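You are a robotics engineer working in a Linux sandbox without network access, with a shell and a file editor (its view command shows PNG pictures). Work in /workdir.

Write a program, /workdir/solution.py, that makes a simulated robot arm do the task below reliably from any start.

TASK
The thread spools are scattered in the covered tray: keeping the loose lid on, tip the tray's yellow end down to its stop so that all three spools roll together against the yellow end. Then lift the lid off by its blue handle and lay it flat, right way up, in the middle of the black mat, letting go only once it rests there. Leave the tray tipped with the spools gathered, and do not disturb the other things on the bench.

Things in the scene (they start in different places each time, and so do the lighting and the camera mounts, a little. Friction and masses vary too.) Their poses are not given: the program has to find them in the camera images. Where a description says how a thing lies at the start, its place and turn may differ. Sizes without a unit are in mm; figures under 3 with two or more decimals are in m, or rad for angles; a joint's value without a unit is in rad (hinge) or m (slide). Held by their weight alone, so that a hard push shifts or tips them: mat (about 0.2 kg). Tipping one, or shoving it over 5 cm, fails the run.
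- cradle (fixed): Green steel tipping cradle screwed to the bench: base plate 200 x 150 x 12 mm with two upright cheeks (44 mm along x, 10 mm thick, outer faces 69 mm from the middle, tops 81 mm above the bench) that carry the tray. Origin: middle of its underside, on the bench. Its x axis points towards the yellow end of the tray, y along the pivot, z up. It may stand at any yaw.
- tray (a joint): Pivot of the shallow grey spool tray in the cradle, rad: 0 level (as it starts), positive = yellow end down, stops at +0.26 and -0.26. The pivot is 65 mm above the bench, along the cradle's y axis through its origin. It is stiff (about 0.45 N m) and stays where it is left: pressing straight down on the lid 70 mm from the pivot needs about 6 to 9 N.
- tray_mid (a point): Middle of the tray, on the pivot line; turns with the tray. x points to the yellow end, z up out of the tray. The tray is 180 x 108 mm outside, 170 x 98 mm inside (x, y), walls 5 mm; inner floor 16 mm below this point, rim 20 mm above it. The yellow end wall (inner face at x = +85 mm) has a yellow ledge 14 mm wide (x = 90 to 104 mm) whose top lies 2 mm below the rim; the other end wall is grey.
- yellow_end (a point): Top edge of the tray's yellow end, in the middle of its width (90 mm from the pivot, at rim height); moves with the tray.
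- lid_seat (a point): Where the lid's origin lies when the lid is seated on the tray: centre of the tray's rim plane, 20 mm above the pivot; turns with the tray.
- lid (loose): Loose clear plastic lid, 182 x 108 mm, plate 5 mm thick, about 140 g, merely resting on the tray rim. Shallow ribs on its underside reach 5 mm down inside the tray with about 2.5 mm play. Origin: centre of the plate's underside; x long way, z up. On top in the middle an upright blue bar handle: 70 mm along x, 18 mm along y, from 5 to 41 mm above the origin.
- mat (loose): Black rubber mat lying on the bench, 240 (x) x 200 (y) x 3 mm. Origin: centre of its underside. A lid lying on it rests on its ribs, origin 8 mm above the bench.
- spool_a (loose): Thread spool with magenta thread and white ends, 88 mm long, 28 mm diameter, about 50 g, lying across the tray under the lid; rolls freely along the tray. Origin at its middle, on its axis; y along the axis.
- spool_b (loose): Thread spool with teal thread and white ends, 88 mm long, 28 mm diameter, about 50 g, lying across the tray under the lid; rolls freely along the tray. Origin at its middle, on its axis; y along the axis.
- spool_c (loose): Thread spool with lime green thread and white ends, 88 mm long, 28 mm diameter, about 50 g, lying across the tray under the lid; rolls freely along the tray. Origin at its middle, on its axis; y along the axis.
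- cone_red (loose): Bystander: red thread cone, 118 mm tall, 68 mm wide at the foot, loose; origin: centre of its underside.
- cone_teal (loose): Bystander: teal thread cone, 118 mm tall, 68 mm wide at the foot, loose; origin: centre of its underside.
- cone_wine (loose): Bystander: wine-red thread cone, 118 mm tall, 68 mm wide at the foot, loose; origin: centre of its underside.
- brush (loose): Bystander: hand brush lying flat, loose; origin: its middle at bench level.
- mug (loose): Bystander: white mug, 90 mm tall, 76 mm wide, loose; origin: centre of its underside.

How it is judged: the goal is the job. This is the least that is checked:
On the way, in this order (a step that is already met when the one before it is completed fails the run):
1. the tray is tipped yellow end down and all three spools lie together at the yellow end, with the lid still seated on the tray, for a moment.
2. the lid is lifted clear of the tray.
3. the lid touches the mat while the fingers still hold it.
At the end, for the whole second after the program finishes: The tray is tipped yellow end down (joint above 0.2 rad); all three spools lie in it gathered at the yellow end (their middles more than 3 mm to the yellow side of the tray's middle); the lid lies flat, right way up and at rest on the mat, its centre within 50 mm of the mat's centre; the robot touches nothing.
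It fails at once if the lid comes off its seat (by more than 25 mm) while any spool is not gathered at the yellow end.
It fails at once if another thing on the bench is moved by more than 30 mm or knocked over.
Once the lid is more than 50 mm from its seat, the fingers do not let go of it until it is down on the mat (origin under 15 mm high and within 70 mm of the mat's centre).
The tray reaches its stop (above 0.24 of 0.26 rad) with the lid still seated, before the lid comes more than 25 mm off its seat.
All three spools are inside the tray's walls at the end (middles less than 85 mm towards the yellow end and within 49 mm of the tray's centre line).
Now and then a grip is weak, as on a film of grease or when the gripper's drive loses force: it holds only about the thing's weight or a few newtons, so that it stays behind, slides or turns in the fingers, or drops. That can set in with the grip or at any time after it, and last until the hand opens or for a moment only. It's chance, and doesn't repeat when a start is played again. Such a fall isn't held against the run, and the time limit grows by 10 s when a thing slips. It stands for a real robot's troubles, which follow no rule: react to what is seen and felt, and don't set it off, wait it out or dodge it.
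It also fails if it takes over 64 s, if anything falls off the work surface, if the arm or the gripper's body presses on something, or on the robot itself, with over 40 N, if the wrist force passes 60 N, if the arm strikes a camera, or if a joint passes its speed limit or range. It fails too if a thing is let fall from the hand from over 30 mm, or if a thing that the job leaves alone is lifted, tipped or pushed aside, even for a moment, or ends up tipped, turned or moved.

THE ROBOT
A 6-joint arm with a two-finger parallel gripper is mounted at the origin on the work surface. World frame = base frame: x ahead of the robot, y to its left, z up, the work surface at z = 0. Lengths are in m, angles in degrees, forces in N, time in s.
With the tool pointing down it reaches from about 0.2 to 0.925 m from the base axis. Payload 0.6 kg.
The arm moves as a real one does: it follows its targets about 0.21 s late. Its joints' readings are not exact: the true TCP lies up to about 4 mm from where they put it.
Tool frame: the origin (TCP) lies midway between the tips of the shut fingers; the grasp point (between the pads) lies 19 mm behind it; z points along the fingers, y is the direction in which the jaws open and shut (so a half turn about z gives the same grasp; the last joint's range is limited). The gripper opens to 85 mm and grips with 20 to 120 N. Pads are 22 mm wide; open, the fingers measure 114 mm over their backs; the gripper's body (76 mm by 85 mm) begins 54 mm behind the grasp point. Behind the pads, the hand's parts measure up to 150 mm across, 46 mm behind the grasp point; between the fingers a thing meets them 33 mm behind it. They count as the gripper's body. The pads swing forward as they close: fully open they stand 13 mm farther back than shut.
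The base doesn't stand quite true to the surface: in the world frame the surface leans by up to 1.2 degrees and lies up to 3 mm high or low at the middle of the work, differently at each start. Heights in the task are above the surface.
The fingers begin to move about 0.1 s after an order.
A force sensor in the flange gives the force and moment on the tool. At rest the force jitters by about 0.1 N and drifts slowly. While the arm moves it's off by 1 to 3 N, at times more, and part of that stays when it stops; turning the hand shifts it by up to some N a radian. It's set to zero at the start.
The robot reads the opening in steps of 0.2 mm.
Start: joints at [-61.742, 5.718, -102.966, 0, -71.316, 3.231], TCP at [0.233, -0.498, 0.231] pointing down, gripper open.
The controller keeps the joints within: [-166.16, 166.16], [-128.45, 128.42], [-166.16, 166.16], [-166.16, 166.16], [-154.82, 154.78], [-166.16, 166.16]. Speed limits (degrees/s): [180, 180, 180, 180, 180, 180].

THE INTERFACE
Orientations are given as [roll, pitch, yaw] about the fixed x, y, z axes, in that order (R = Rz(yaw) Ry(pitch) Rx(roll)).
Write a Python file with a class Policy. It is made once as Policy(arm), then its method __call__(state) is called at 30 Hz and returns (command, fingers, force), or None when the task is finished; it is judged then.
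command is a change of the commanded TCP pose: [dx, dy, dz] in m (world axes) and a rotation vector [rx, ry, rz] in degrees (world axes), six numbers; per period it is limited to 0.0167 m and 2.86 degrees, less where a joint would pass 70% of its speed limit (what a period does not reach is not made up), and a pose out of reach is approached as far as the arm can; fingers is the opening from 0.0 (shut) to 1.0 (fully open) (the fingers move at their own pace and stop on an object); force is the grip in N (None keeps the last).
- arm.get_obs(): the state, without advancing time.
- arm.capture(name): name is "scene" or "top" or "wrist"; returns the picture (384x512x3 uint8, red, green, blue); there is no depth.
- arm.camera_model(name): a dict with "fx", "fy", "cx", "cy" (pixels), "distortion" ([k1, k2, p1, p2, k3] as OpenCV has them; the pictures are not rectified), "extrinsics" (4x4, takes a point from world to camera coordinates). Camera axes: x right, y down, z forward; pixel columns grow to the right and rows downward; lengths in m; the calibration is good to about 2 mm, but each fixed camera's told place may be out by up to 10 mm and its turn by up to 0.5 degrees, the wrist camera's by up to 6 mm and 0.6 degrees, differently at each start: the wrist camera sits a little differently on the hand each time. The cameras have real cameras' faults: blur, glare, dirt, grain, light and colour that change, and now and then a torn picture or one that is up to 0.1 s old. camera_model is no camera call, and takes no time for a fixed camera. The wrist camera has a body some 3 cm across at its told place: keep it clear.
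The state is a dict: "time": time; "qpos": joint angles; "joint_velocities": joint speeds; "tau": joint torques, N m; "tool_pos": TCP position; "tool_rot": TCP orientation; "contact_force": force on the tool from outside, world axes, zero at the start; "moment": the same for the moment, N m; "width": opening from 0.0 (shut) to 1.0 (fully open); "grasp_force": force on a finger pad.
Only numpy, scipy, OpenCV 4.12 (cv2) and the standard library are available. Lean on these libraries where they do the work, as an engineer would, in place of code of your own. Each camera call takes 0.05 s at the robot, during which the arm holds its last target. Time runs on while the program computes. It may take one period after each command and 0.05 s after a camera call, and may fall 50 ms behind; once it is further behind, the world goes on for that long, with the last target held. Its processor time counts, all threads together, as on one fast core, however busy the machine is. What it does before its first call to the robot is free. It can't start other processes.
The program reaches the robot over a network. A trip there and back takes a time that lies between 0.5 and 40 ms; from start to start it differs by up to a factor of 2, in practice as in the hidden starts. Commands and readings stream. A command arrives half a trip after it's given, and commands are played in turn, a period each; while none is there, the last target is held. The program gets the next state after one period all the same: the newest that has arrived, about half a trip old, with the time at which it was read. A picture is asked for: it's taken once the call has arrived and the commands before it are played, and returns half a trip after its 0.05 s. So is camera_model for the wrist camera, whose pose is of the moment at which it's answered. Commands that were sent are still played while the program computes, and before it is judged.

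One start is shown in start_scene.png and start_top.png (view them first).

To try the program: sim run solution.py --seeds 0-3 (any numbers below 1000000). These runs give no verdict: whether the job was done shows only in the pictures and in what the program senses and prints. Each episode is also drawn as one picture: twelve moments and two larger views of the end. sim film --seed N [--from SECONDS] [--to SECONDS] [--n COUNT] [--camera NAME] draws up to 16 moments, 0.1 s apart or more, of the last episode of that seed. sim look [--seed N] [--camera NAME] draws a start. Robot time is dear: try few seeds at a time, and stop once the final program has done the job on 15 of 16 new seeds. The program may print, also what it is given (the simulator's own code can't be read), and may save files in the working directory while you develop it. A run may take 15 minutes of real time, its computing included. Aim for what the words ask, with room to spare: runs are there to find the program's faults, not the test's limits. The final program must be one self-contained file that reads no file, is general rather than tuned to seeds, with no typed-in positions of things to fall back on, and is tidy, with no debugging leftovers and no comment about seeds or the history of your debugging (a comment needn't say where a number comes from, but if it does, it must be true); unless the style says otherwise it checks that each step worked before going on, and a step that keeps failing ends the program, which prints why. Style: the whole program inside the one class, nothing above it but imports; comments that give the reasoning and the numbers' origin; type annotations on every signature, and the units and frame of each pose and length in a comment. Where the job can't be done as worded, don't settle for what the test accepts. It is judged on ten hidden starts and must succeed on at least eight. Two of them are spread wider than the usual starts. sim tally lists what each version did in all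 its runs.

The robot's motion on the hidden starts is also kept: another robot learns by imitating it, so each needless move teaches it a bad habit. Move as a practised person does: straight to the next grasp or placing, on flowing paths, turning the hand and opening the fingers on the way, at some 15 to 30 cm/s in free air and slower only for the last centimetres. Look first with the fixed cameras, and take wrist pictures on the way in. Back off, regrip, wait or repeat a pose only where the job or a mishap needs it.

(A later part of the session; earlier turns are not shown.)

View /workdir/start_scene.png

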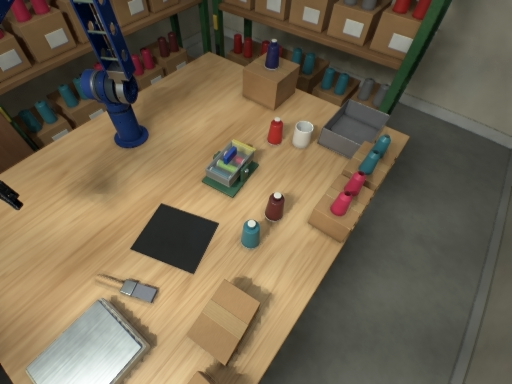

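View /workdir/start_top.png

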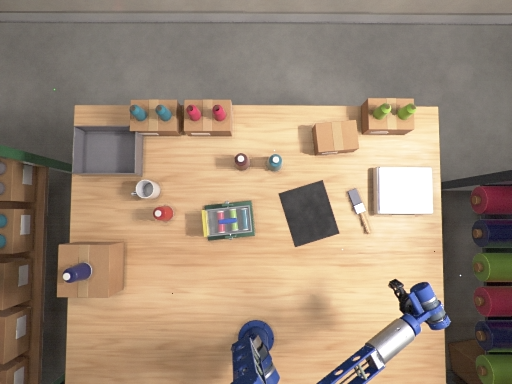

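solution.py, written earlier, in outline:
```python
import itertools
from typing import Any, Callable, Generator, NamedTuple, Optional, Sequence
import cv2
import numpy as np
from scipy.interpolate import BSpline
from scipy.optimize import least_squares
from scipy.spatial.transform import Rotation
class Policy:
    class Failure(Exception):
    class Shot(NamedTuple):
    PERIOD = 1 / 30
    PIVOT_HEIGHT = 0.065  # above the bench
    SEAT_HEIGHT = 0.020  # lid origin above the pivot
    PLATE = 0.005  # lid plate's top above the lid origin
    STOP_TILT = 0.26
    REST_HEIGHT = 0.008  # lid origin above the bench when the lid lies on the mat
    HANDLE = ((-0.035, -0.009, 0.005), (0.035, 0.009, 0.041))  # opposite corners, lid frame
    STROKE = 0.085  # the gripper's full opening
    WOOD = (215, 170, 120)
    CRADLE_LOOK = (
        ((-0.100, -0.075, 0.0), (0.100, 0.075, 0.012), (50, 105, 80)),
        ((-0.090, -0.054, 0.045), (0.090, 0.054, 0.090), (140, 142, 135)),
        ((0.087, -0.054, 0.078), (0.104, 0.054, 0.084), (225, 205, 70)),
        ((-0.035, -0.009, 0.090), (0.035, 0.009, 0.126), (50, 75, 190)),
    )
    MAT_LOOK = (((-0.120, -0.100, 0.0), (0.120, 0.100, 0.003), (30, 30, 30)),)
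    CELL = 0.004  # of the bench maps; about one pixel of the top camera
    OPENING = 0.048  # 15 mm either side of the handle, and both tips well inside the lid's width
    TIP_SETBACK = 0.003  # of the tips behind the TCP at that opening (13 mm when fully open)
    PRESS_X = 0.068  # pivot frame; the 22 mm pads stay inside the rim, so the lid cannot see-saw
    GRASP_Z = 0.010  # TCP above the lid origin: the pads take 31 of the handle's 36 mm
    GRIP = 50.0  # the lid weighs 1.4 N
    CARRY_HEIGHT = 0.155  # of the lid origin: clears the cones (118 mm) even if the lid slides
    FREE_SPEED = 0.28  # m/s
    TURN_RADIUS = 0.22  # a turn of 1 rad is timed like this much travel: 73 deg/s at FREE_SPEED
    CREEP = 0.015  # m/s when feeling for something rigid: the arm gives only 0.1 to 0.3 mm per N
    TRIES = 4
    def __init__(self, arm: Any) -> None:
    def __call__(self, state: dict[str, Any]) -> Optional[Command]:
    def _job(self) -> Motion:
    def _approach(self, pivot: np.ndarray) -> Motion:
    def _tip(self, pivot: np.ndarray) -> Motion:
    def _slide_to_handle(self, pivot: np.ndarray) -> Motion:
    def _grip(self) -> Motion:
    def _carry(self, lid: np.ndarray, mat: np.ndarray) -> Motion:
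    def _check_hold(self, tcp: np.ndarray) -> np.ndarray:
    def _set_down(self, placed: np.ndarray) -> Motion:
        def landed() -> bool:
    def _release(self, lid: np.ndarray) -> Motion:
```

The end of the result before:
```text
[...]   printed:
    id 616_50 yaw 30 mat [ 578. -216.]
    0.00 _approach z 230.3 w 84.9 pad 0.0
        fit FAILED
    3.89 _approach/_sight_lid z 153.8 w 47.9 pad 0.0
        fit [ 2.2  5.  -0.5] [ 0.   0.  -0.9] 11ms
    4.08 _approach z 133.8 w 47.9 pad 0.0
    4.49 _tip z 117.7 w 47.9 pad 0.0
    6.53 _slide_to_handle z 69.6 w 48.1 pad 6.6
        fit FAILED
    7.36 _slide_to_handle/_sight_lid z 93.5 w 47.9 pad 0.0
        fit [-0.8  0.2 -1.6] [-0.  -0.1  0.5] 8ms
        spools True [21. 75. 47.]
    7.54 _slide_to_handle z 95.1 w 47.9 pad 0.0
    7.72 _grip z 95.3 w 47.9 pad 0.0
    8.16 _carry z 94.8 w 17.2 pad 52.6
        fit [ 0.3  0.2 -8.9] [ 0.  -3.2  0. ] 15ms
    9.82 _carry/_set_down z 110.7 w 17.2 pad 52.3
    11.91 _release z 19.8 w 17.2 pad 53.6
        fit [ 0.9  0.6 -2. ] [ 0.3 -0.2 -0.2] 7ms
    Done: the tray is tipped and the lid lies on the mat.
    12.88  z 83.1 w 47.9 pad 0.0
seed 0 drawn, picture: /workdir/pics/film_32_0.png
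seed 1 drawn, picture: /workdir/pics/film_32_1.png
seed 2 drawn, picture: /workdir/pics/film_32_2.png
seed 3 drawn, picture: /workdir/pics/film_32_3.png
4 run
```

```bash
cd /workdir; cat > show.py <<'E'
import sys,pickle,numpy as np,cv2
from solution import Policy
p=Policy(None); rows=[]; np.set_printoptions(precision=1,suppress=True,linewidth=200)
for id in sys.argv[1:]:
    log,fits,mount=pickle.load(open(f'd/r_{id}.pkl','rb')); ims=[]
    for shots,guess,spread,l,ph in fits:
        rgb,lens,pose=shots[-1]; p.wrist_lens=lens; sh=p.Shot(rgb.astype(np.float32),lens,pose); o=rgb[...,::-1].copy()
        l=p._fit_lid([p.Shot(a.astype(np.float32),b,c) for a,b,c in shots],guess,spread)
        if l is not None:
            from scipy.spatial.transform import Rotation
            d=np.linalg.inv(guess)@l; print(id,ph,d[:3,3]*1e3,Rotation.from_matrix(d[:3,:3]).as_rotvec(degrees=True))
        else: print(id,ph,'FAIL')
        ol=p._handle_outline(sh,guess,spread[0])
        q=p._project(sh,p._apply(guess if l is None else l,p._corners(*p.HANDLE)))
        cv2.polylines(o,[cv2.convexHull(np.round(q).astype(np.int32))],True,(0,0,255) if l is None else (0,255,0),1)
        if ol is not None:
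            for x in ol[0]: cv2.circle(o,(round(x[0]+lens['cx']),round(x[1]+lens['cy'])),1,(0,255,255),-1)
        ims.append(o[:,96:416])
    while len(ims)%5: ims.append(ims[0]*0)
    rows+=[np.hstack(ims[i:i+5]) for i in range(0,len(ims),5)]
cv2.imwrite('m.png',np.vstack(rows))
E
python3 show.py 518_160 624_128 616_50 >/dev/null
```

View /workdir/m.png

View /workdir/pics/film_32_3.png

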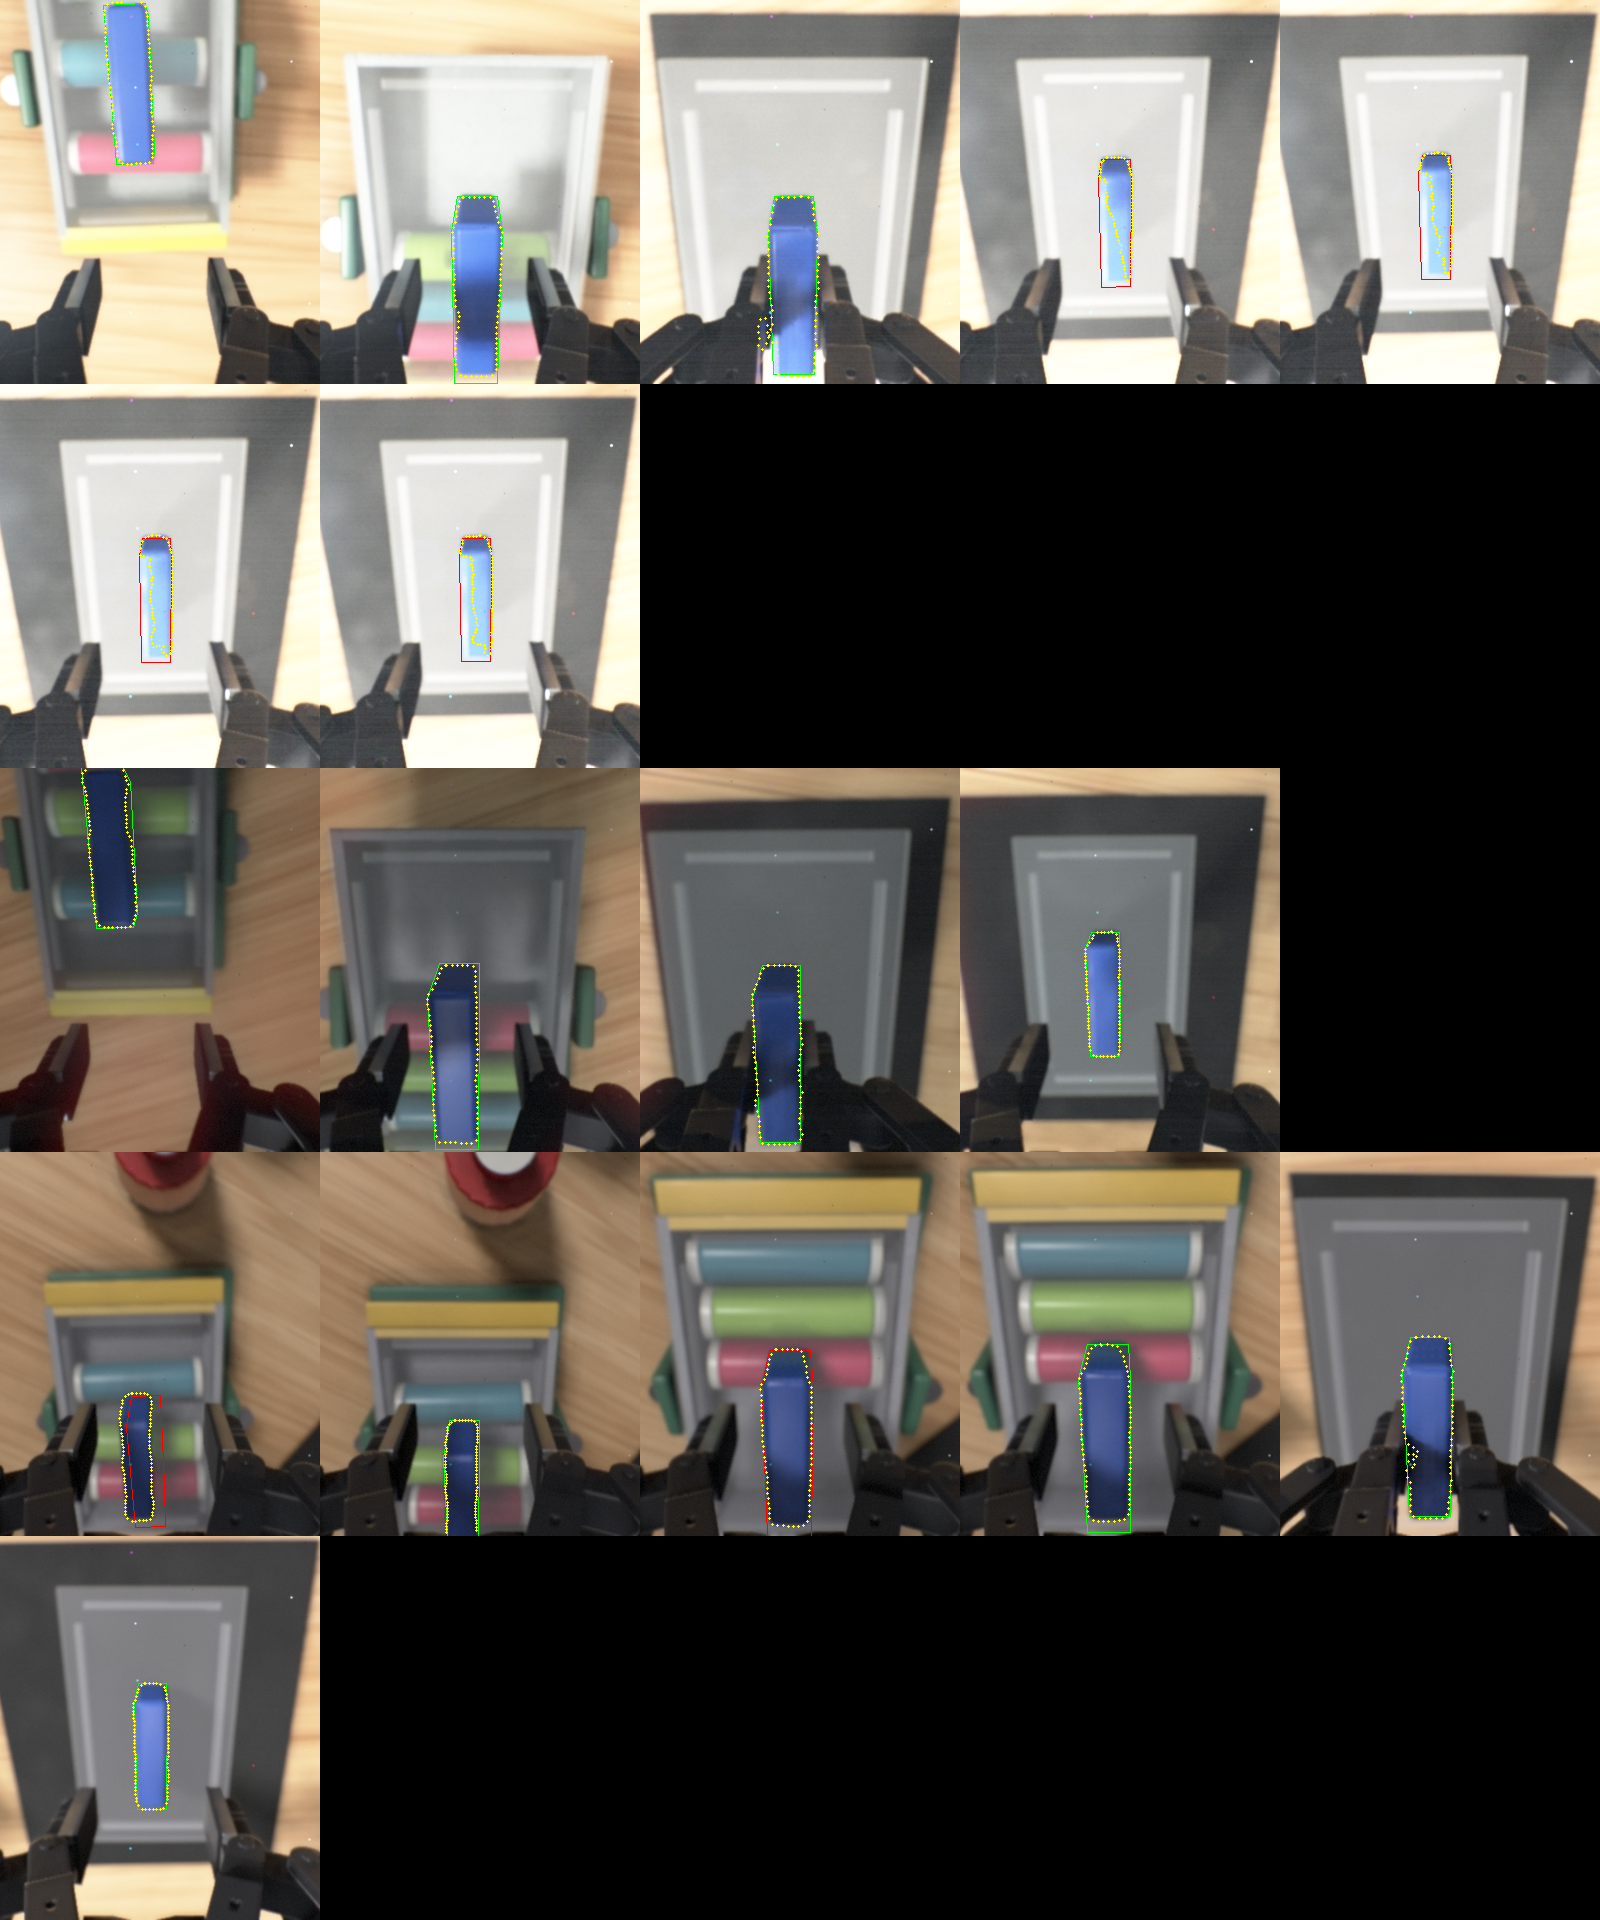

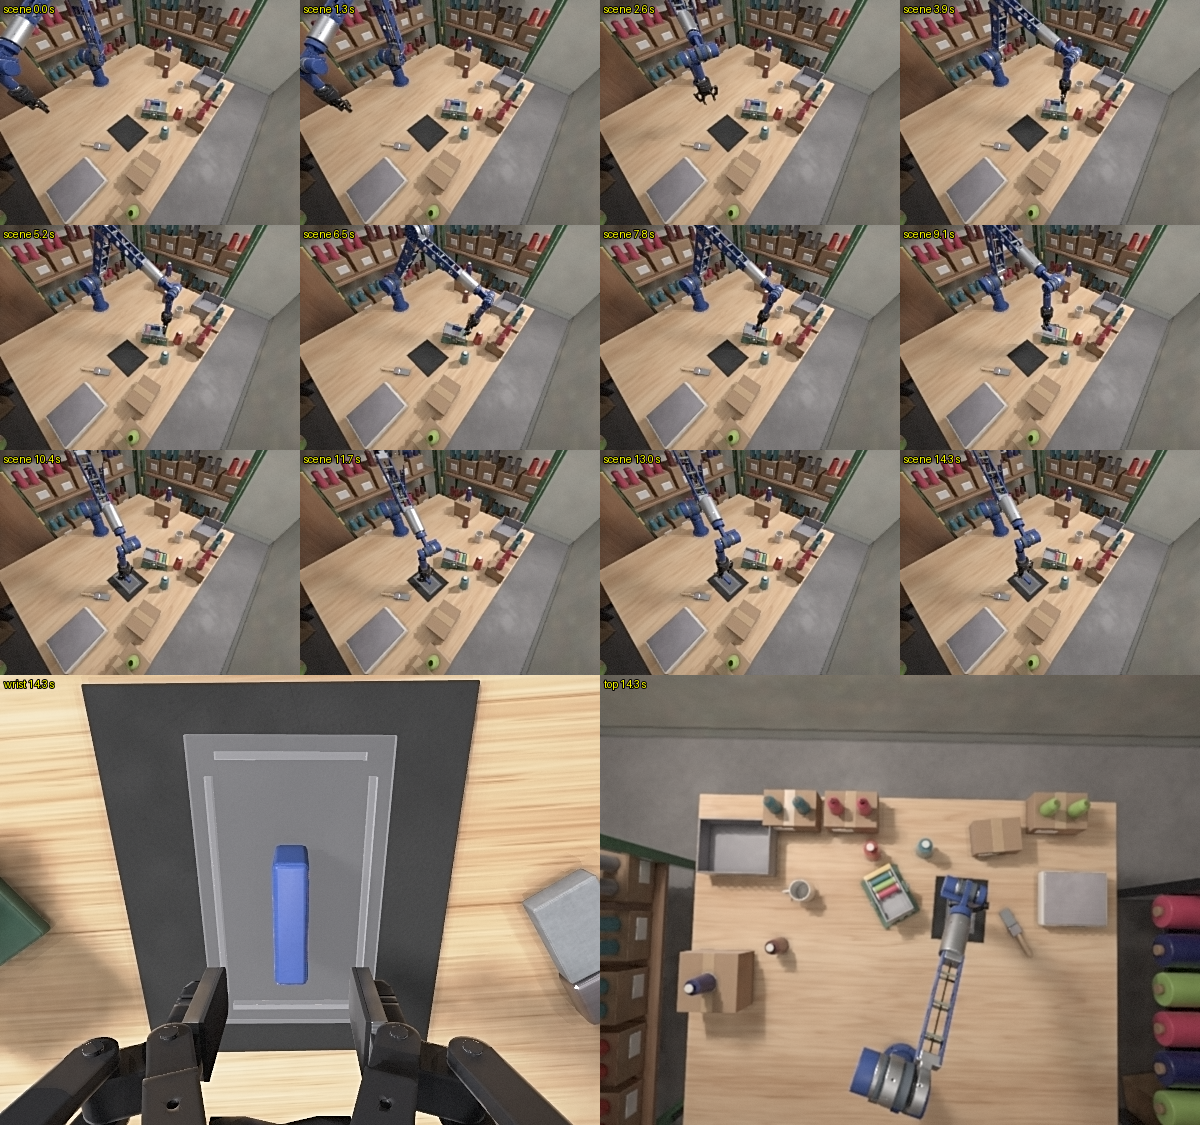

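```bash
cd /workdir; cat > tr.py <<'E'
import sys,pickle,numpy as np
from scipy.spatial.transform import Rotation as R
np.set_printoptions(precision=2,suppress=True,linewidth=200)
log,_,_=pickle.load(open(f'd/r_{sys.argv[1]}.pkl','rb')); a,b=map(float,sys.argv[2:4]); k=int(sys.argv[4]) if len(sys.argv)>4 else 1
for st,T,ph in log[::k]:
    if a<=st['time']<=b:
        Q=R.from_euler('xyz',st['tool_rot'],degrees=True).as_matrix()
        print(ph[-9:],'%.2f'%st['time'],'z %.1f cmd %.1f tilt %.1f'%(st['tool_pos'][2]*1e3,T[2,3]*1e3,np.degrees(np.arccos(min(1,-Q[2,2])))),'F',st['contact_force'],'Mtool',Q.T@st['moment'],'w %.1f pad %.1f'%(st['width']*85,st['grasp_force']))
E
python3 tr.py 518_160 4.2 7.4 2; echo; python3 tr.py 518_160 10.9 12; echo;  python3 tr.py 616_50 4.9 6.9 2; python3 tr.py 616_50 11.5 12.4
```

```text
_tip 4.20 z 101.6 cmd 91.7 tilt 0.0 F [-11.22  -5.63   0.52] Mtool [-0.12 -0.41 -0.11] w 47.9 pad 0.0
_tip 4.27 z 98.7 cmd 89.7 tilt 0.0 F [-11.22  -5.85   0.31] Mtool [-0.14 -0.41 -0.1 ] w 47.9 pad 0.0
_tip 4.33 z 96.3 cmd 87.7 tilt 0.0 F [-12.01  -5.27  -0.06] Mtool [-0.13 -0.42 -0.1 ] w 47.9 pad 0.0
_tip 4.40 z 94.1 cmd 85.7 tilt 0.0 F [-12.33  -5.13  -0.01] Mtool [-0.14 -0.42 -0.1 ] w 47.9 pad 0.0
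_tip 4.47 z 92.5 cmd 84.8 tilt 0.0 F [-14.14  -5.13   7.25] Mtool [ 0.12 -0.85 -0.17] w 48.1 pad 3.9
_tip 4.53 z 91.2 cmd 83.9 tilt 0.1 F [-14.26  -5.25   8.55] Mtool [ 0.11 -0.93 -0.17] w 48.1 pad 4.3
_tip 4.60 z 89.4 cmd 83.0 tilt 0.5 F [-14.36  -5.13   9.01] Mtool [ 0.16 -0.96 -0.19] w 48.1 pad 4.5
_tip 4.67 z 87.3 cmd 82.0 tilt 1.2 F [-15.48  -4.99   8.02] Mtool [ 0.41 -1.05 -0.21] w 48.1 pad 4.5
_tip 4.73 z 85.7 cmd 81.0 tilt 2.3 F [-14.77  -4.17   8.52] Mtool [ 0.46 -0.99 -0.19] w 48.1 pad 4.3
_tip 4.80 z 84.6 cmd 80.1 tilt 3.6 F [-14.9   -3.88   6.83] Mtool [ 0.47 -0.88 -0.18] w 48.1 pad 4.0
_tip 4.87 z 83.7 cmd 79.1 tilt 5.0 F [-13.79  -3.98   6.76] Mtool [ 0.46 -0.77 -0.16] w 48.1 pad 3.7
_tip 4.93 z 82.8 cmd 78.1 tilt 6.5 F [-12.81  -2.52   6.09] Mtool [ 0.48 -0.64 -0.13] w 48.1 pad 3.5
_tip 5.00 z 82.0 cmd 76.3 tilt 8.1 F [-12.38  -3.87   5.21] Mtool [ 0.42 -0.54 -0.11] w 48.1 pad 3.1
_tip 5.07 z 81.1 cmd 75.7 tilt 9.6 F [-11.72  -4.07   3.94] Mtool [ 0.39 -0.44 -0.09] w 48.1 pad 3.0
_tip 5.13 z 80.1 cmd 75.1 tilt 11.1 F [-12.64  -4.29   3.19] Mtool [ 0.29 -0.38 -0.06] w 48.1 pad 2.8
_tip 5.20 z 79.0 cmd 74.5 tilt 12.4 F [-11.18  -5.64   3.02] Mtool [ 0.1  -0.31 -0.05] w 48.1 pad 2.5
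_tip 5.27 z 77.9 cmd 73.9 tilt 13.4 F [-10.51  -5.89   3.28] Mtool [ 0.04 -0.32 -0.04] w 48.1 pad 2.4
_tip 5.33 z 77.1 cmd 73.2 tilt 14.2 F [-10.89  -5.06   2.63] Mtool [ 0.04 -0.33 -0.06] w 48.1 pad 2.4
_tip 5.40 z 76.3 cmd 72.6 tilt 14.8 F [-11.19  -4.57   2.32] Mtool [ 0.03 -0.32 -0.05] w 48.1 pad 2.4
_tip 5.47 z 75.5 cmd 72.0 tilt 15.4 F [-11.22  -5.33   3.01] Mtool [ 0.02 -0.33 -0.06] w 48.1 pad 2.4
to_handle 5.53 z 75.3 cmd 76.3 tilt 15.9 F [-16.04  -6.87  12.81] Mtool [ 0.17 -0.84 -0.12] w 48.1 pad 8.0
to_handle 5.60 z 75.3 cmd 80.0 tilt 16.4 F [-19.69  -7.75  18.06] Mtool [ 0.21 -1.19 -0.17] w 48.1 pad 11.0
to_handle 5.67 z 75.5 cmd 83.9 tilt 16.6 F [-11.49  -6.49   6.96] Mtool [-0.11 -0.3  -0.05] w 48.1 pad 4.6
to_handle 5.73 z 75.6 cmd 87.6 tilt 16.0 F [-10.39  -5.7   -1.7 ] Mtool [-0.12 -0.6  -0.1 ] w 47.9 pad 0.0
to_handle 5.80 z 77.1 cmd 90.7 tilt 15.4 F [-11.42  -5.42  -2.79] Mtool [-0.11 -0.64 -0.11] w 47.9 pad 0.0
to_handle 5.87 z 80.6 cmd 93.5 tilt 15.2 F [-11.35  -6.27  -2.46] Mtool [-0.12 -0.6  -0.11] w 47.9 pad 0.0
to_handle 5.93 z 84.5 cmd 96.1 tilt 15.1 F [-10.4   -4.97  -1.56] Mtool [-0.13 -0.59 -0.1 ] w 47.9 pad 0.0
to_handle 6.00 z 88.2 cmd 98.2 tilt 15.1 F [-10.36  -4.41  -1.6 ] Mtool [-0.12 -0.59 -0.11] w 47.9 pad 0.0
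to_handle 6.07 z 91.3 cmd 99.6 tilt 15.0 F [-11.43  -4.4   -1.91] Mtool [-0.11 -0.58 -0.1 ] w 47.9 pad 0.0
to_handle 6.13 z 93.9 cmd 100.4 tilt 15.0 F [-12.08  -5.59  -2.41] Mtool [-0.14 -0.57 -0.1 ] w 47.9 pad 0.0
to_handle 6.20 z 96.2 cmd 100.5 tilt 15.0 F [-11.2   -5.47  -1.83] Mtool [-0.13 -0.55 -0.1 ] w 47.9 pad 0.0
to_handle 6.27 z 97.9 cmd 100.5 tilt 15.0 F [-12.02  -5.81  -2.44] Mtool [-0.13 -0.56 -0.1 ] w 47.9 pad 0.0
to_handle 6.33 z 99.1 cmd 100.1 tilt 14.9 F [-11.53  -5.5   -1.73] Mtool [-0.12 -0.55 -0.1 ] w 47.9 pad 0.0
to_handle 6.47 z 100.0 cmd 98.3 tilt 14.9 F [-11.6   -5.01  -2.07] Mtool [-0.12 -0.56 -0.1 ] w 47.9 pad 0.0
_grip 6.54 z 100.2 cmd 97.8 tilt 14.9 F [-11.41  -5.32  -2.21] Mtool [-0.12 -0.56 -0.11] w 47.9 pad 0.0
_grip 6.61 z 100.0 cmd 97.8 tilt 14.9 F [-11.3   -5.13  -2.25] Mtool [-0.13 -0.56 -0.11] w 47.9 pad 0.0
_grip 6.67 z 99.2 cmd 97.8 tilt 14.9 F [-11.05  -5.05  -2.08] Mtool [-0.11 -0.57 -0.1 ] w 47.4 pad 0.0
_grip 6.74 z 98.4 cmd 97.8 tilt 14.9 F [-11.14  -5.    -2.35] Mtool [-0.12 -0.57 -0.11] w 38.5 pad 0.0
_grip 6.81 z 98.0 cmd 97.8 tilt 14.9 F [-11.1   -5.25  -2.57] Mtool [-0.12 -0.58 -0.1 ] w 28.5 pad 0.0
_grip 6.88 z 97.9 cmd 97.8 tilt 14.9 F [-10.9   -5.45  -1.96] Mtool [-0.4  -0.55 -0.1 ] w 18.6 pad 1.3
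_grip 6.94 z 98.3 cmd 97.8 tilt 15.0 F [-11.97  -4.59  -1.3 ] Mtool [ 0.05 -0.77 -0.12] w 17.2 pad 51.2
_carry 7.01 z 98.3 cmd 100.0 tilt 15.0 F [-12.29  -5.02   0.05] Mtool [ 0.1  -0.75 -0.13] w 17.2 pad 51.2
_carry 7.08 z 98.3 cmd 105.3 tilt 15.0 F [-12.06  -4.64  -0.39] Mtool [ 0.12 -0.74 -0.12] w 17.2 pad 51.3
_carry 7.14 z 98.4 cmd 113.7 tilt 15.0 F [-10.99  -4.62  -3.16] Mtool [-0.09 -0.61 -0.1 ] w 17.2 pad 50.9
_carry 7.21 z 99.7 cmd 125.3 tilt 15.0 F [-8.23 -4.22 -4.28] Mtool [-0.09 -0.   -0.14] w 17.2 pad 50.7
_carry 7.28 z 103.4 cmd 140.1 tilt 14.8 F [-8.23 -4.86 -4.54] Mtool [-0.11 -0.28 -0.09] w 17.2 pad 50.7
_carry 7.34 z 108.9 cmd 154.7 tilt 14.1 F [-10.35  -5.84  -4.67] Mtool [-0.14 -0.71 -0.09] w 17.2 pad 50.8

_set_down 10.93 z 26.1 cmd 21.9 tilt 3.0 F [-9.02 -2.37 -0.81] Mtool [-0.15 -0.24 -0.07] w 17.2 pad 50.8
_set_down 10.96 z 25.6 cmd 21.4 tilt 3.0 F [-8.68 -2.03 -0.94] Mtool [-0.14 -0.24 -0.07] w 17.2 pad 50.8
_set_down 10.99 z 25.0 cmd 20.9 tilt 3.0 F [-9.13 -2.04 -0.91] Mtool [-0.14 -0.23 -0.06] w 17.2 pad 50.8
_set_down 11.03 z 24.6 cmd 20.4 tilt 3.0 F [-8.94 -2.34 -0.51] Mtool [-0.15 -0.23 -0.07] w 17.2 pad 50.8
_set_down 11.06 z 24.0 cmd 19.9 tilt 3.0 F [-8.75 -2.16 -0.64] Mtool [-0.15 -0.23 -0.06] w 17.2 pad 50.8
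_set_down 11.09 z 23.5 cmd 19.4 tilt 3.0 F [-9.04 -2.48 -0.83] Mtool [-0.14 -0.24 -0.07] w 17.2 pad 50.8
_set_down 11.12 z 23.0 cmd 18.9 tilt 3.0 F [-9.4  -2.45 -0.8 ] Mtool [-0.15 -0.24 -0.06] w 17.2 pad 50.8
_set_down 11.16 z 22.5 cmd 18.4 tilt 3.0 F [-9.67 -1.95 -1.  ] Mtool [-0.15 -0.24 -0.06] w 17.2 pad 50.8
_set_down 11.19 z 22.1 cmd 17.9 tilt 3.0 F [-11.67  -1.97   2.62] Mtool [-0.15 -0.39 -0.08] w 17.2 pad 51.3
_set_down 11.22 z 21.9 cmd 21.9 tilt 3.0 F [-12.09  -1.62   5.32] Mtool [-0.01 -0.42 -0.12] w 17.2 pad 51.6
_set_down 11.26 z 21.8 cmd 21.9 tilt 3.0 F [-13.28  -1.69   6.85] Mtool [ 0.01 -0.5  -0.15] w 17.2 pad 51.8
_set_down 11.29 z 21.7 cmd 21.9 tilt 3.0 F [-14.16  -1.43   7.99] Mtool [ 0.02 -0.59 -0.16] w 17.2 pad 52.0
_set_down 11.32 z 21.6 cmd 21.9 tilt 3.0 F [-14.49  -1.12   8.73] Mtool [ 0.06 -0.59 -0.17] w 17.2 pad 52.1
_release 11.36 z 21.6 cmd 21.9 tilt 3.0 F [-14.37  -0.93   8.73] Mtool [ 0.07 -0.63 -0.18] w 17.2 pad 52.1
_release 11.39 z 21.6 cmd 21.9 tilt 3.0 F [-14.21  -1.06   8.77] Mtool [ 0.08 -0.6  -0.18] w 17.2 pad 52.1
_release 11.43 z 21.7 cmd 21.9 tilt 3.0 F [-13.31  -1.33   7.64] Mtool [ 0.07 -0.49 -0.16] w 17.2 pad 52.1
_release 11.46 z 21.8 cmd 21.9 tilt 3.0 F [-12.56  -1.33   6.76] Mtool [ 0.06 -0.44 -0.16] w 17.2 pad 52.0
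_release 11.49 z 21.8 cmd 21.9 tilt 3.0 F [-10.99  -1.41   3.49] Mtool [ 0.09 -0.36 -0.15] w 17.7 pad 18.0
_release 11.53 z 21.6 cmd 21.9 tilt 3.0 F [-10.09  -2.17  -0.22] Mtool [-0.16 -0.3  -0.07] w 21.9 pad 0.0
_release 11.56 z 21.7 cmd 21.9 tilt 3.0 F [-9.13 -2.17  0.94] Mtool [-0.15 -0.24 -0.07] w 26.7 pad 0.0
_release 11.59 z 21.6 cmd 22.7 tilt 3.0 F [-9.51 -2.12  0.38] Mtool [-0.16 -0.27 -0.06] w 31.6 pad 0.0
_release 11.62 z 21.7 cmd 24.2 tilt 3.0 F [-9.13 -2.05  0.88] Mtool [-0.14 -0.24 -0.07] w 36.6 pad 0.0
_release 11.66 z 21.6 cmd 26.6 tilt 3.0 F [-9.33 -2.29  0.53] Mtool [-0.15 -0.27 -0.07] w 41.5 pad 0.0
_release 11.69 z 21.7 cmd 29.7 tilt 3.0 F [-9.24 -2.29  0.94] Mtool [-0.15 -0.24 -0.07] w 46.5 pad 0.0
_release 11.72 z 21.7 cmd 33.6 tilt 3.0 F [-9.09 -2.34  0.63] Mtool [-0.15 -0.25 -0.07] w 47.9 pad 0.0
_release 11.76 z 21.7 cmd 38.2 tilt 3.0 F [-9.05 -2.42  0.38] Mtool [-0.16 -0.24 -0.06] w 47.9 pad 0.0
_release 11.79 z 22.2 cmd 43.7 tilt 3.1 F [-9.02 -2.35 -0.15] Mtool [-0.15 -0.23 -0.06] w 47.9 pad 0.0
_release 11.82 z 23.1 cmd 49.9 tilt 3.1 F [-9.54 -2.45  0.09] Mtool [-0.15 -0.24 -0.06] w 47.9 pad 0.0
_release 11.86 z 24.6 cmd 56.6 tilt 3.2 F [-9.66 -2.68 -0.16] Mtool [-0.15 -0.24 -0.06] w 47.9 pad 0.0
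_release 11.89 z 26.8 cmd 62.8 tilt 3.2 F [-8.62 -3.2  -1.14] Mtool [-0.16 -0.23 -0.07] w 47.9 pad 0.0
_release 11.93 z 29.8 cmd 68.5 tilt 3.2 F [-8.25 -2.97 -0.25] Mtool [-0.14 -0.24 -0.07] w 47.9 pad 0.0
_release 11.96 z 33.5 cmd 73.6 tilt 3.2 F [-7.92 -2.52 -1.1 ] Mtool [-0.15 -0.24 -0.06] w 47.9 pad 0.0
_release 11.99 z 38.0 cmd 78.1 tilt 3.2 F [-8.98 -2.26 -0.74] Mtool [-0.16 -0.24 -0.07] w 47.9 pad 0.0

_tip 4.96 z 92.7 cmd 83.5 tilt 0.1 F [-3.47 -0.3  -0.3 ] Mtool [ 0.02 -0.04 -0.01] w 47.9 pad 0.0
_tip 5.03 z 90.6 cmd 81.5 tilt 0.1 F [-2.7  -0.5  -0.48] Mtool [ 0.02 -0.04 -0.01] w 47.9 pad 0.0
_tip 5.09 z 88.6 cmd 79.5 tilt 0.1 F [-2.92 -0.89  0.02] Mtool [ 0.01 -0.03 -0.  ] w 47.9 pad 0.0
_tip 5.16 z 87.2 cmd 78.6 tilt 0.1 F [-4.18 -0.13  5.72] Mtool [ 0.06 -0.18  0.01] w 47.9 pad 3.1
_tip 5.22 z 86.1 cmd 77.6 tilt 0.2 F [-5.13 -0.51  6.8 ] Mtool [ 0.09 -0.32  0.03] w 47.9 pad 3.4
_tip 5.29 z 84.7 cmd 76.7 tilt 0.0 F [-3.46  0.4   6.8 ] Mtool [-0.02 -0.07 -0.01] w 48.1 pad 3.8
_tip 5.36 z 83.5 cmd 75.8 tilt 0.7 F [-2.84  0.62  7.88] Mtool [-0.03  0.01 -0.02] w 48.1 pad 3.8
_tip 5.42 z 82.5 cmd 74.8 tilt 1.7 F [-3.51  0.43  7.75] Mtool [-0.04 -0.05 -0.01] w 48.1 pad 3.7
_tip 5.49 z 81.2 cmd 73.8 tilt 3.0 F [-3.11 -0.09  6.77] Mtool [-0.06 -0.09  0.  ] w 48.1 pad 3.6
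_tip 5.56 z 79.9 cmd 72.8 tilt 4.4 F [-2.68 -0.15  6.4 ] Mtool [-0.07 -0.1   0.01] w 48.1 pad 3.4
_tip 5.62 z 78.7 cmd 71.8 tilt 5.9 F [-3.22 -0.22  6.54] Mtool [-0.09 -0.12  0.01] w 48.1 pad 3.2
_tip 5.69 z 77.4 cmd 70.8 tilt 7.4 F [-3.74 -0.    6.35] Mtool [-0.1  -0.1   0.02] w 48.1 pad 2.9
_tip 5.76 z 76.1 cmd 70.3 tilt 8.9 F [-3.21 -0.31  5.93] Mtool [-0.11 -0.09  0.02] w 48.1 pad 2.5
_tip 5.83 z 74.9 cmd 69.6 tilt 10.5 F [-2.95 -0.45  4.84] Mtool [-0.1  -0.1   0.03] w 48.1 pad 2.4
_tip 5.89 z 73.6 cmd 69.0 tilt 11.8 F [-4.28  0.19  4.88] Mtool [-0.1  -0.17  0.03] w 48.1 pad 2.3
_tip 5.96 z 72.5 cmd 68.4 tilt 12.9 F [-3.35 -0.63  4.83] Mtool [-0.1  -0.15  0.03] w 48.1 pad 2.3
_tip 6.03 z 71.7 cmd 67.8 tilt 13.7 F [-3.76 -0.34  4.73] Mtool [-0.09 -0.09  0.03] w 48.1 pad 2.3
_tip 6.09 z 71.0 cmd 67.2 tilt 14.4 F [-3.18 -0.07  4.99] Mtool [-0.09 -0.03  0.02] w 48.1 pad 2.4
_tip 6.16 z 70.4 cmd 66.6 tilt 15.0 F [-2.95 -0.35  5.11] Mtool [-0.1  -0.    0.01] w 48.1 pad 2.4
_tip 6.22 z 69.9 cmd 65.9 tilt 15.5 F [-3.25  0.11  4.99] Mtool [-0.09  0.04  0.01] w 48.1 pad 2.4
_tip 6.29 z 69.8 cmd 65.3 tilt 16.1 F [-3.78  0.52  8.47] Mtool [-0.05 -0.23  0.06] w 48.1 pad 3.8
_tip 6.36 z 69.8 cmd 64.7 tilt 16.6 F [-3.97  0.8  10.15] Mtool [-0.04 -0.41  0.07] w 48.1 pad 4.9
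_tip 6.42 z 69.7 cmd 64.1 tilt 17.0 F [-4.05  0.34 11.48] Mtool [-0.04 -0.51  0.08] w 48.1 pad 5.5
_tip 6.49 z 69.7 cmd 63.5 tilt 17.5 F [-4.37  0.42 13.28] Mtool [-0.03 -0.6   0.07] w 48.1 pad 6.3
to_handle 6.56 z 69.6 cmd 69.4 tilt 18.0 F [-4.62  0.72 15.  ] Mtool [-0.   -0.71  0.06] w 48.1 pad 7.0
to_handle 6.62 z 69.5 cmd 74.0 tilt 18.4 F [-4.28  1.34 17.2 ] Mtool [ 0.03 -0.85  0.07] w 48.1 pad 8.1
to_handle 6.69 z 69.5 cmd 78.6 tilt 18.2 F [-4.    0.71 12.19] Mtool [-0.08 -0.57  0.05] w 48.1 pad 5.8
to_handle 6.76 z 69.7 cmd 82.5 tilt 17.3 F [0.7  0.77 2.83] Mtool [-0.3   0.54 -0.05] w 48.1 pad 1.6
to_handle 6.83 z 70.8 cmd 85.7 tilt 16.7 F [-2.78 -0.   -1.25] Mtool [ 0.02  0.2  -0.  ] w 47.9 pad 0.0
to_handle 6.89 z 73.6 cmd 88.6 tilt 16.4 F [-2.58 -0.32 -1.85] Mtool [ 0.03  0.16 -0.01] w 47.9 pad 0.0
_set_down 11.51 z 24.2 cmd 19.2 tilt 3.1 F [-2.33  0.6  -2.06] Mtool [0.01 0.02 0.  ] w 17.2 pad 52.3
_set_down 11.54 z 23.7 cmd 18.7 tilt 3.1 F [-2.49  0.38 -1.73] Mtool [0.01 0.02 0.01] w 17.2 pad 52.3
_set_down 11.57 z 23.1 cmd 18.2 tilt 3.1 F [-2.56  0.6  -1.71] Mtool [0.01 0.02 0.  ] w 17.2 pad 52.3
_set_down 11.61 z 22.6 cmd 17.7 tilt 3.1 F [-2.19  0.52 -1.86] Mtool [0.01 0.02 0.  ] w 17.2 pad 52.3
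_set_down 11.64 z 22.2 cmd 17.2 tilt 3.1 F [-2.13  0.19 -1.81] Mtool [ 0.01  0.02 -0.  ] w 17.2 pad 52.3
_set_down 11.68 z 21.7 cmd 16.7 tilt 3.1 F [-2.38  0.11 -1.72] Mtool [0.01 0.03 0.  ] w 17.2 pad 52.3
_set_down 11.71 z 21.2 cmd 16.2 tilt 3.1 F [-2.43  0.72 -1.57] Mtool [0.   0.01 0.  ] w 17.2 pad 52.3
_set_down 11.74 z 20.7 cmd 15.7 tilt 3.1 F [-2.38  0.74 -1.7 ] Mtool [0.03 0.02 0.  ] w 17.2 pad 52.3
_set_down 11.78 z 20.3 cmd 20.3 tilt 3.1 F [-4.51 -0.11  1.92] Mtool [ 0.05 -0.12 -0.03] w 17.2 pad 52.9
_set_down 11.81 z 20.0 cmd 20.3 tilt 3.1 F [-5.74  0.28  4.11] Mtool [ 0.13 -0.18 -0.06] w 17.2 pad 53.2
_set_down 11.84 z 19.9 cmd 20.3 tilt 3.1 F [-6.88  0.41  6.1 ] Mtool [ 0.17 -0.34 -0.09] w 17.2 pad 53.4
_set_down 11.88 z 19.8 cmd 20.3 tilt 3.1 F [-7.65  0.23  7.71] Mtool [ 0.2  -0.41 -0.1 ] w 17.2 pad 53.6
_release 11.91 z 19.8 cmd 20.3 tilt 3.1 F [-7.63  0.25  7.82] Mtool [ 0.2  -0.46 -0.11] w 17.2 pad 53.6
_release 11.94 z 19.8 cmd 20.3 tilt 3.1 F [-7.28  0.51  7.02] Mtool [ 0.2  -0.34 -0.1 ] w 17.2 pad 53.6
_release 11.97 z 19.9 cmd 20.3 tilt 3.1 F [-5.99  0.5   5.34] Mtool [ 0.21 -0.23 -0.09] w 17.2 pad 53.4
_release 12.01 z 20.0 cmd 20.3 tilt 3.1 F [-5.06  0.48  3.92] Mtool [ 0.21 -0.17 -0.09] w 17.2 pad 53.1
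_release 12.04 z 20.1 cmd 20.3 tilt 3.1 F [-4.54  0.75  2.85] Mtool [ 0.21 -0.09 -0.08] w 17.2 pad 52.9
_release 12.07 z 20.1 cmd 20.3 tilt 3.1 F [-2.05  0.06 -0.5 ] Mtool [0.   0.02 0.01] w 20.8 pad 0.0
_release 12.11 z 20.1 cmd 20.3 tilt 3.1 F [-2.06  0.32  0.04] Mtool [0.01 0.02 0.  ] w 25.5 pad 0.0
_release 12.14 z 20.2 cmd 21.0 tilt 3.1 F [-2.19  0.3  -0.26] Mtool [0.01 0.01 0.  ] w 30.4 pad 0.0
_release 12.18 z 20.1 cmd 22.6 tilt 3.1 F [-2.01  0.38 -0.02] Mtool [0.01 0.01 0.  ] w 35.4 pad 0.0
_release 12.21 z 20.2 cmd 24.9 tilt 3.1 F [-2.49  0.46 -0.07] Mtool [ 0.01 -0.   -0.  ] w 40.3 pad 0.0
_release 12.24 z 20.3 cmd 28.0 tilt 3.1 F [-2.23  0.27 -0.09] Mtool [0.01 0.   0.  ] w 45.3 pad 0.0
_release 12.28 z 20.4 cmd 31.9 tilt 3.1 F [-2.23  0.33 -0.25] Mtool [-0.    0.01 -0.01] w 47.6 pad 0.0
_release 12.31 z 20.7 cmd 36.6 tilt 3.1 F [-2.29  0.38 -0.38] Mtool [ 0.    0.01 -0.  ] w 47.9 pad 0.0
_release 12.34 z 21.3 cmd 42.0 tilt 3.1 F [-2.22 -0.08 -0.65] Mtool [-0.  0.  0.] w 47.9 pad 0.0
_release 12.38 z 22.2 cmd 48.3 tilt 3.2 F [-2.57  0.62 -0.79] Mtool [0.   0.   0.01] w 47.9 pad 0.0
```

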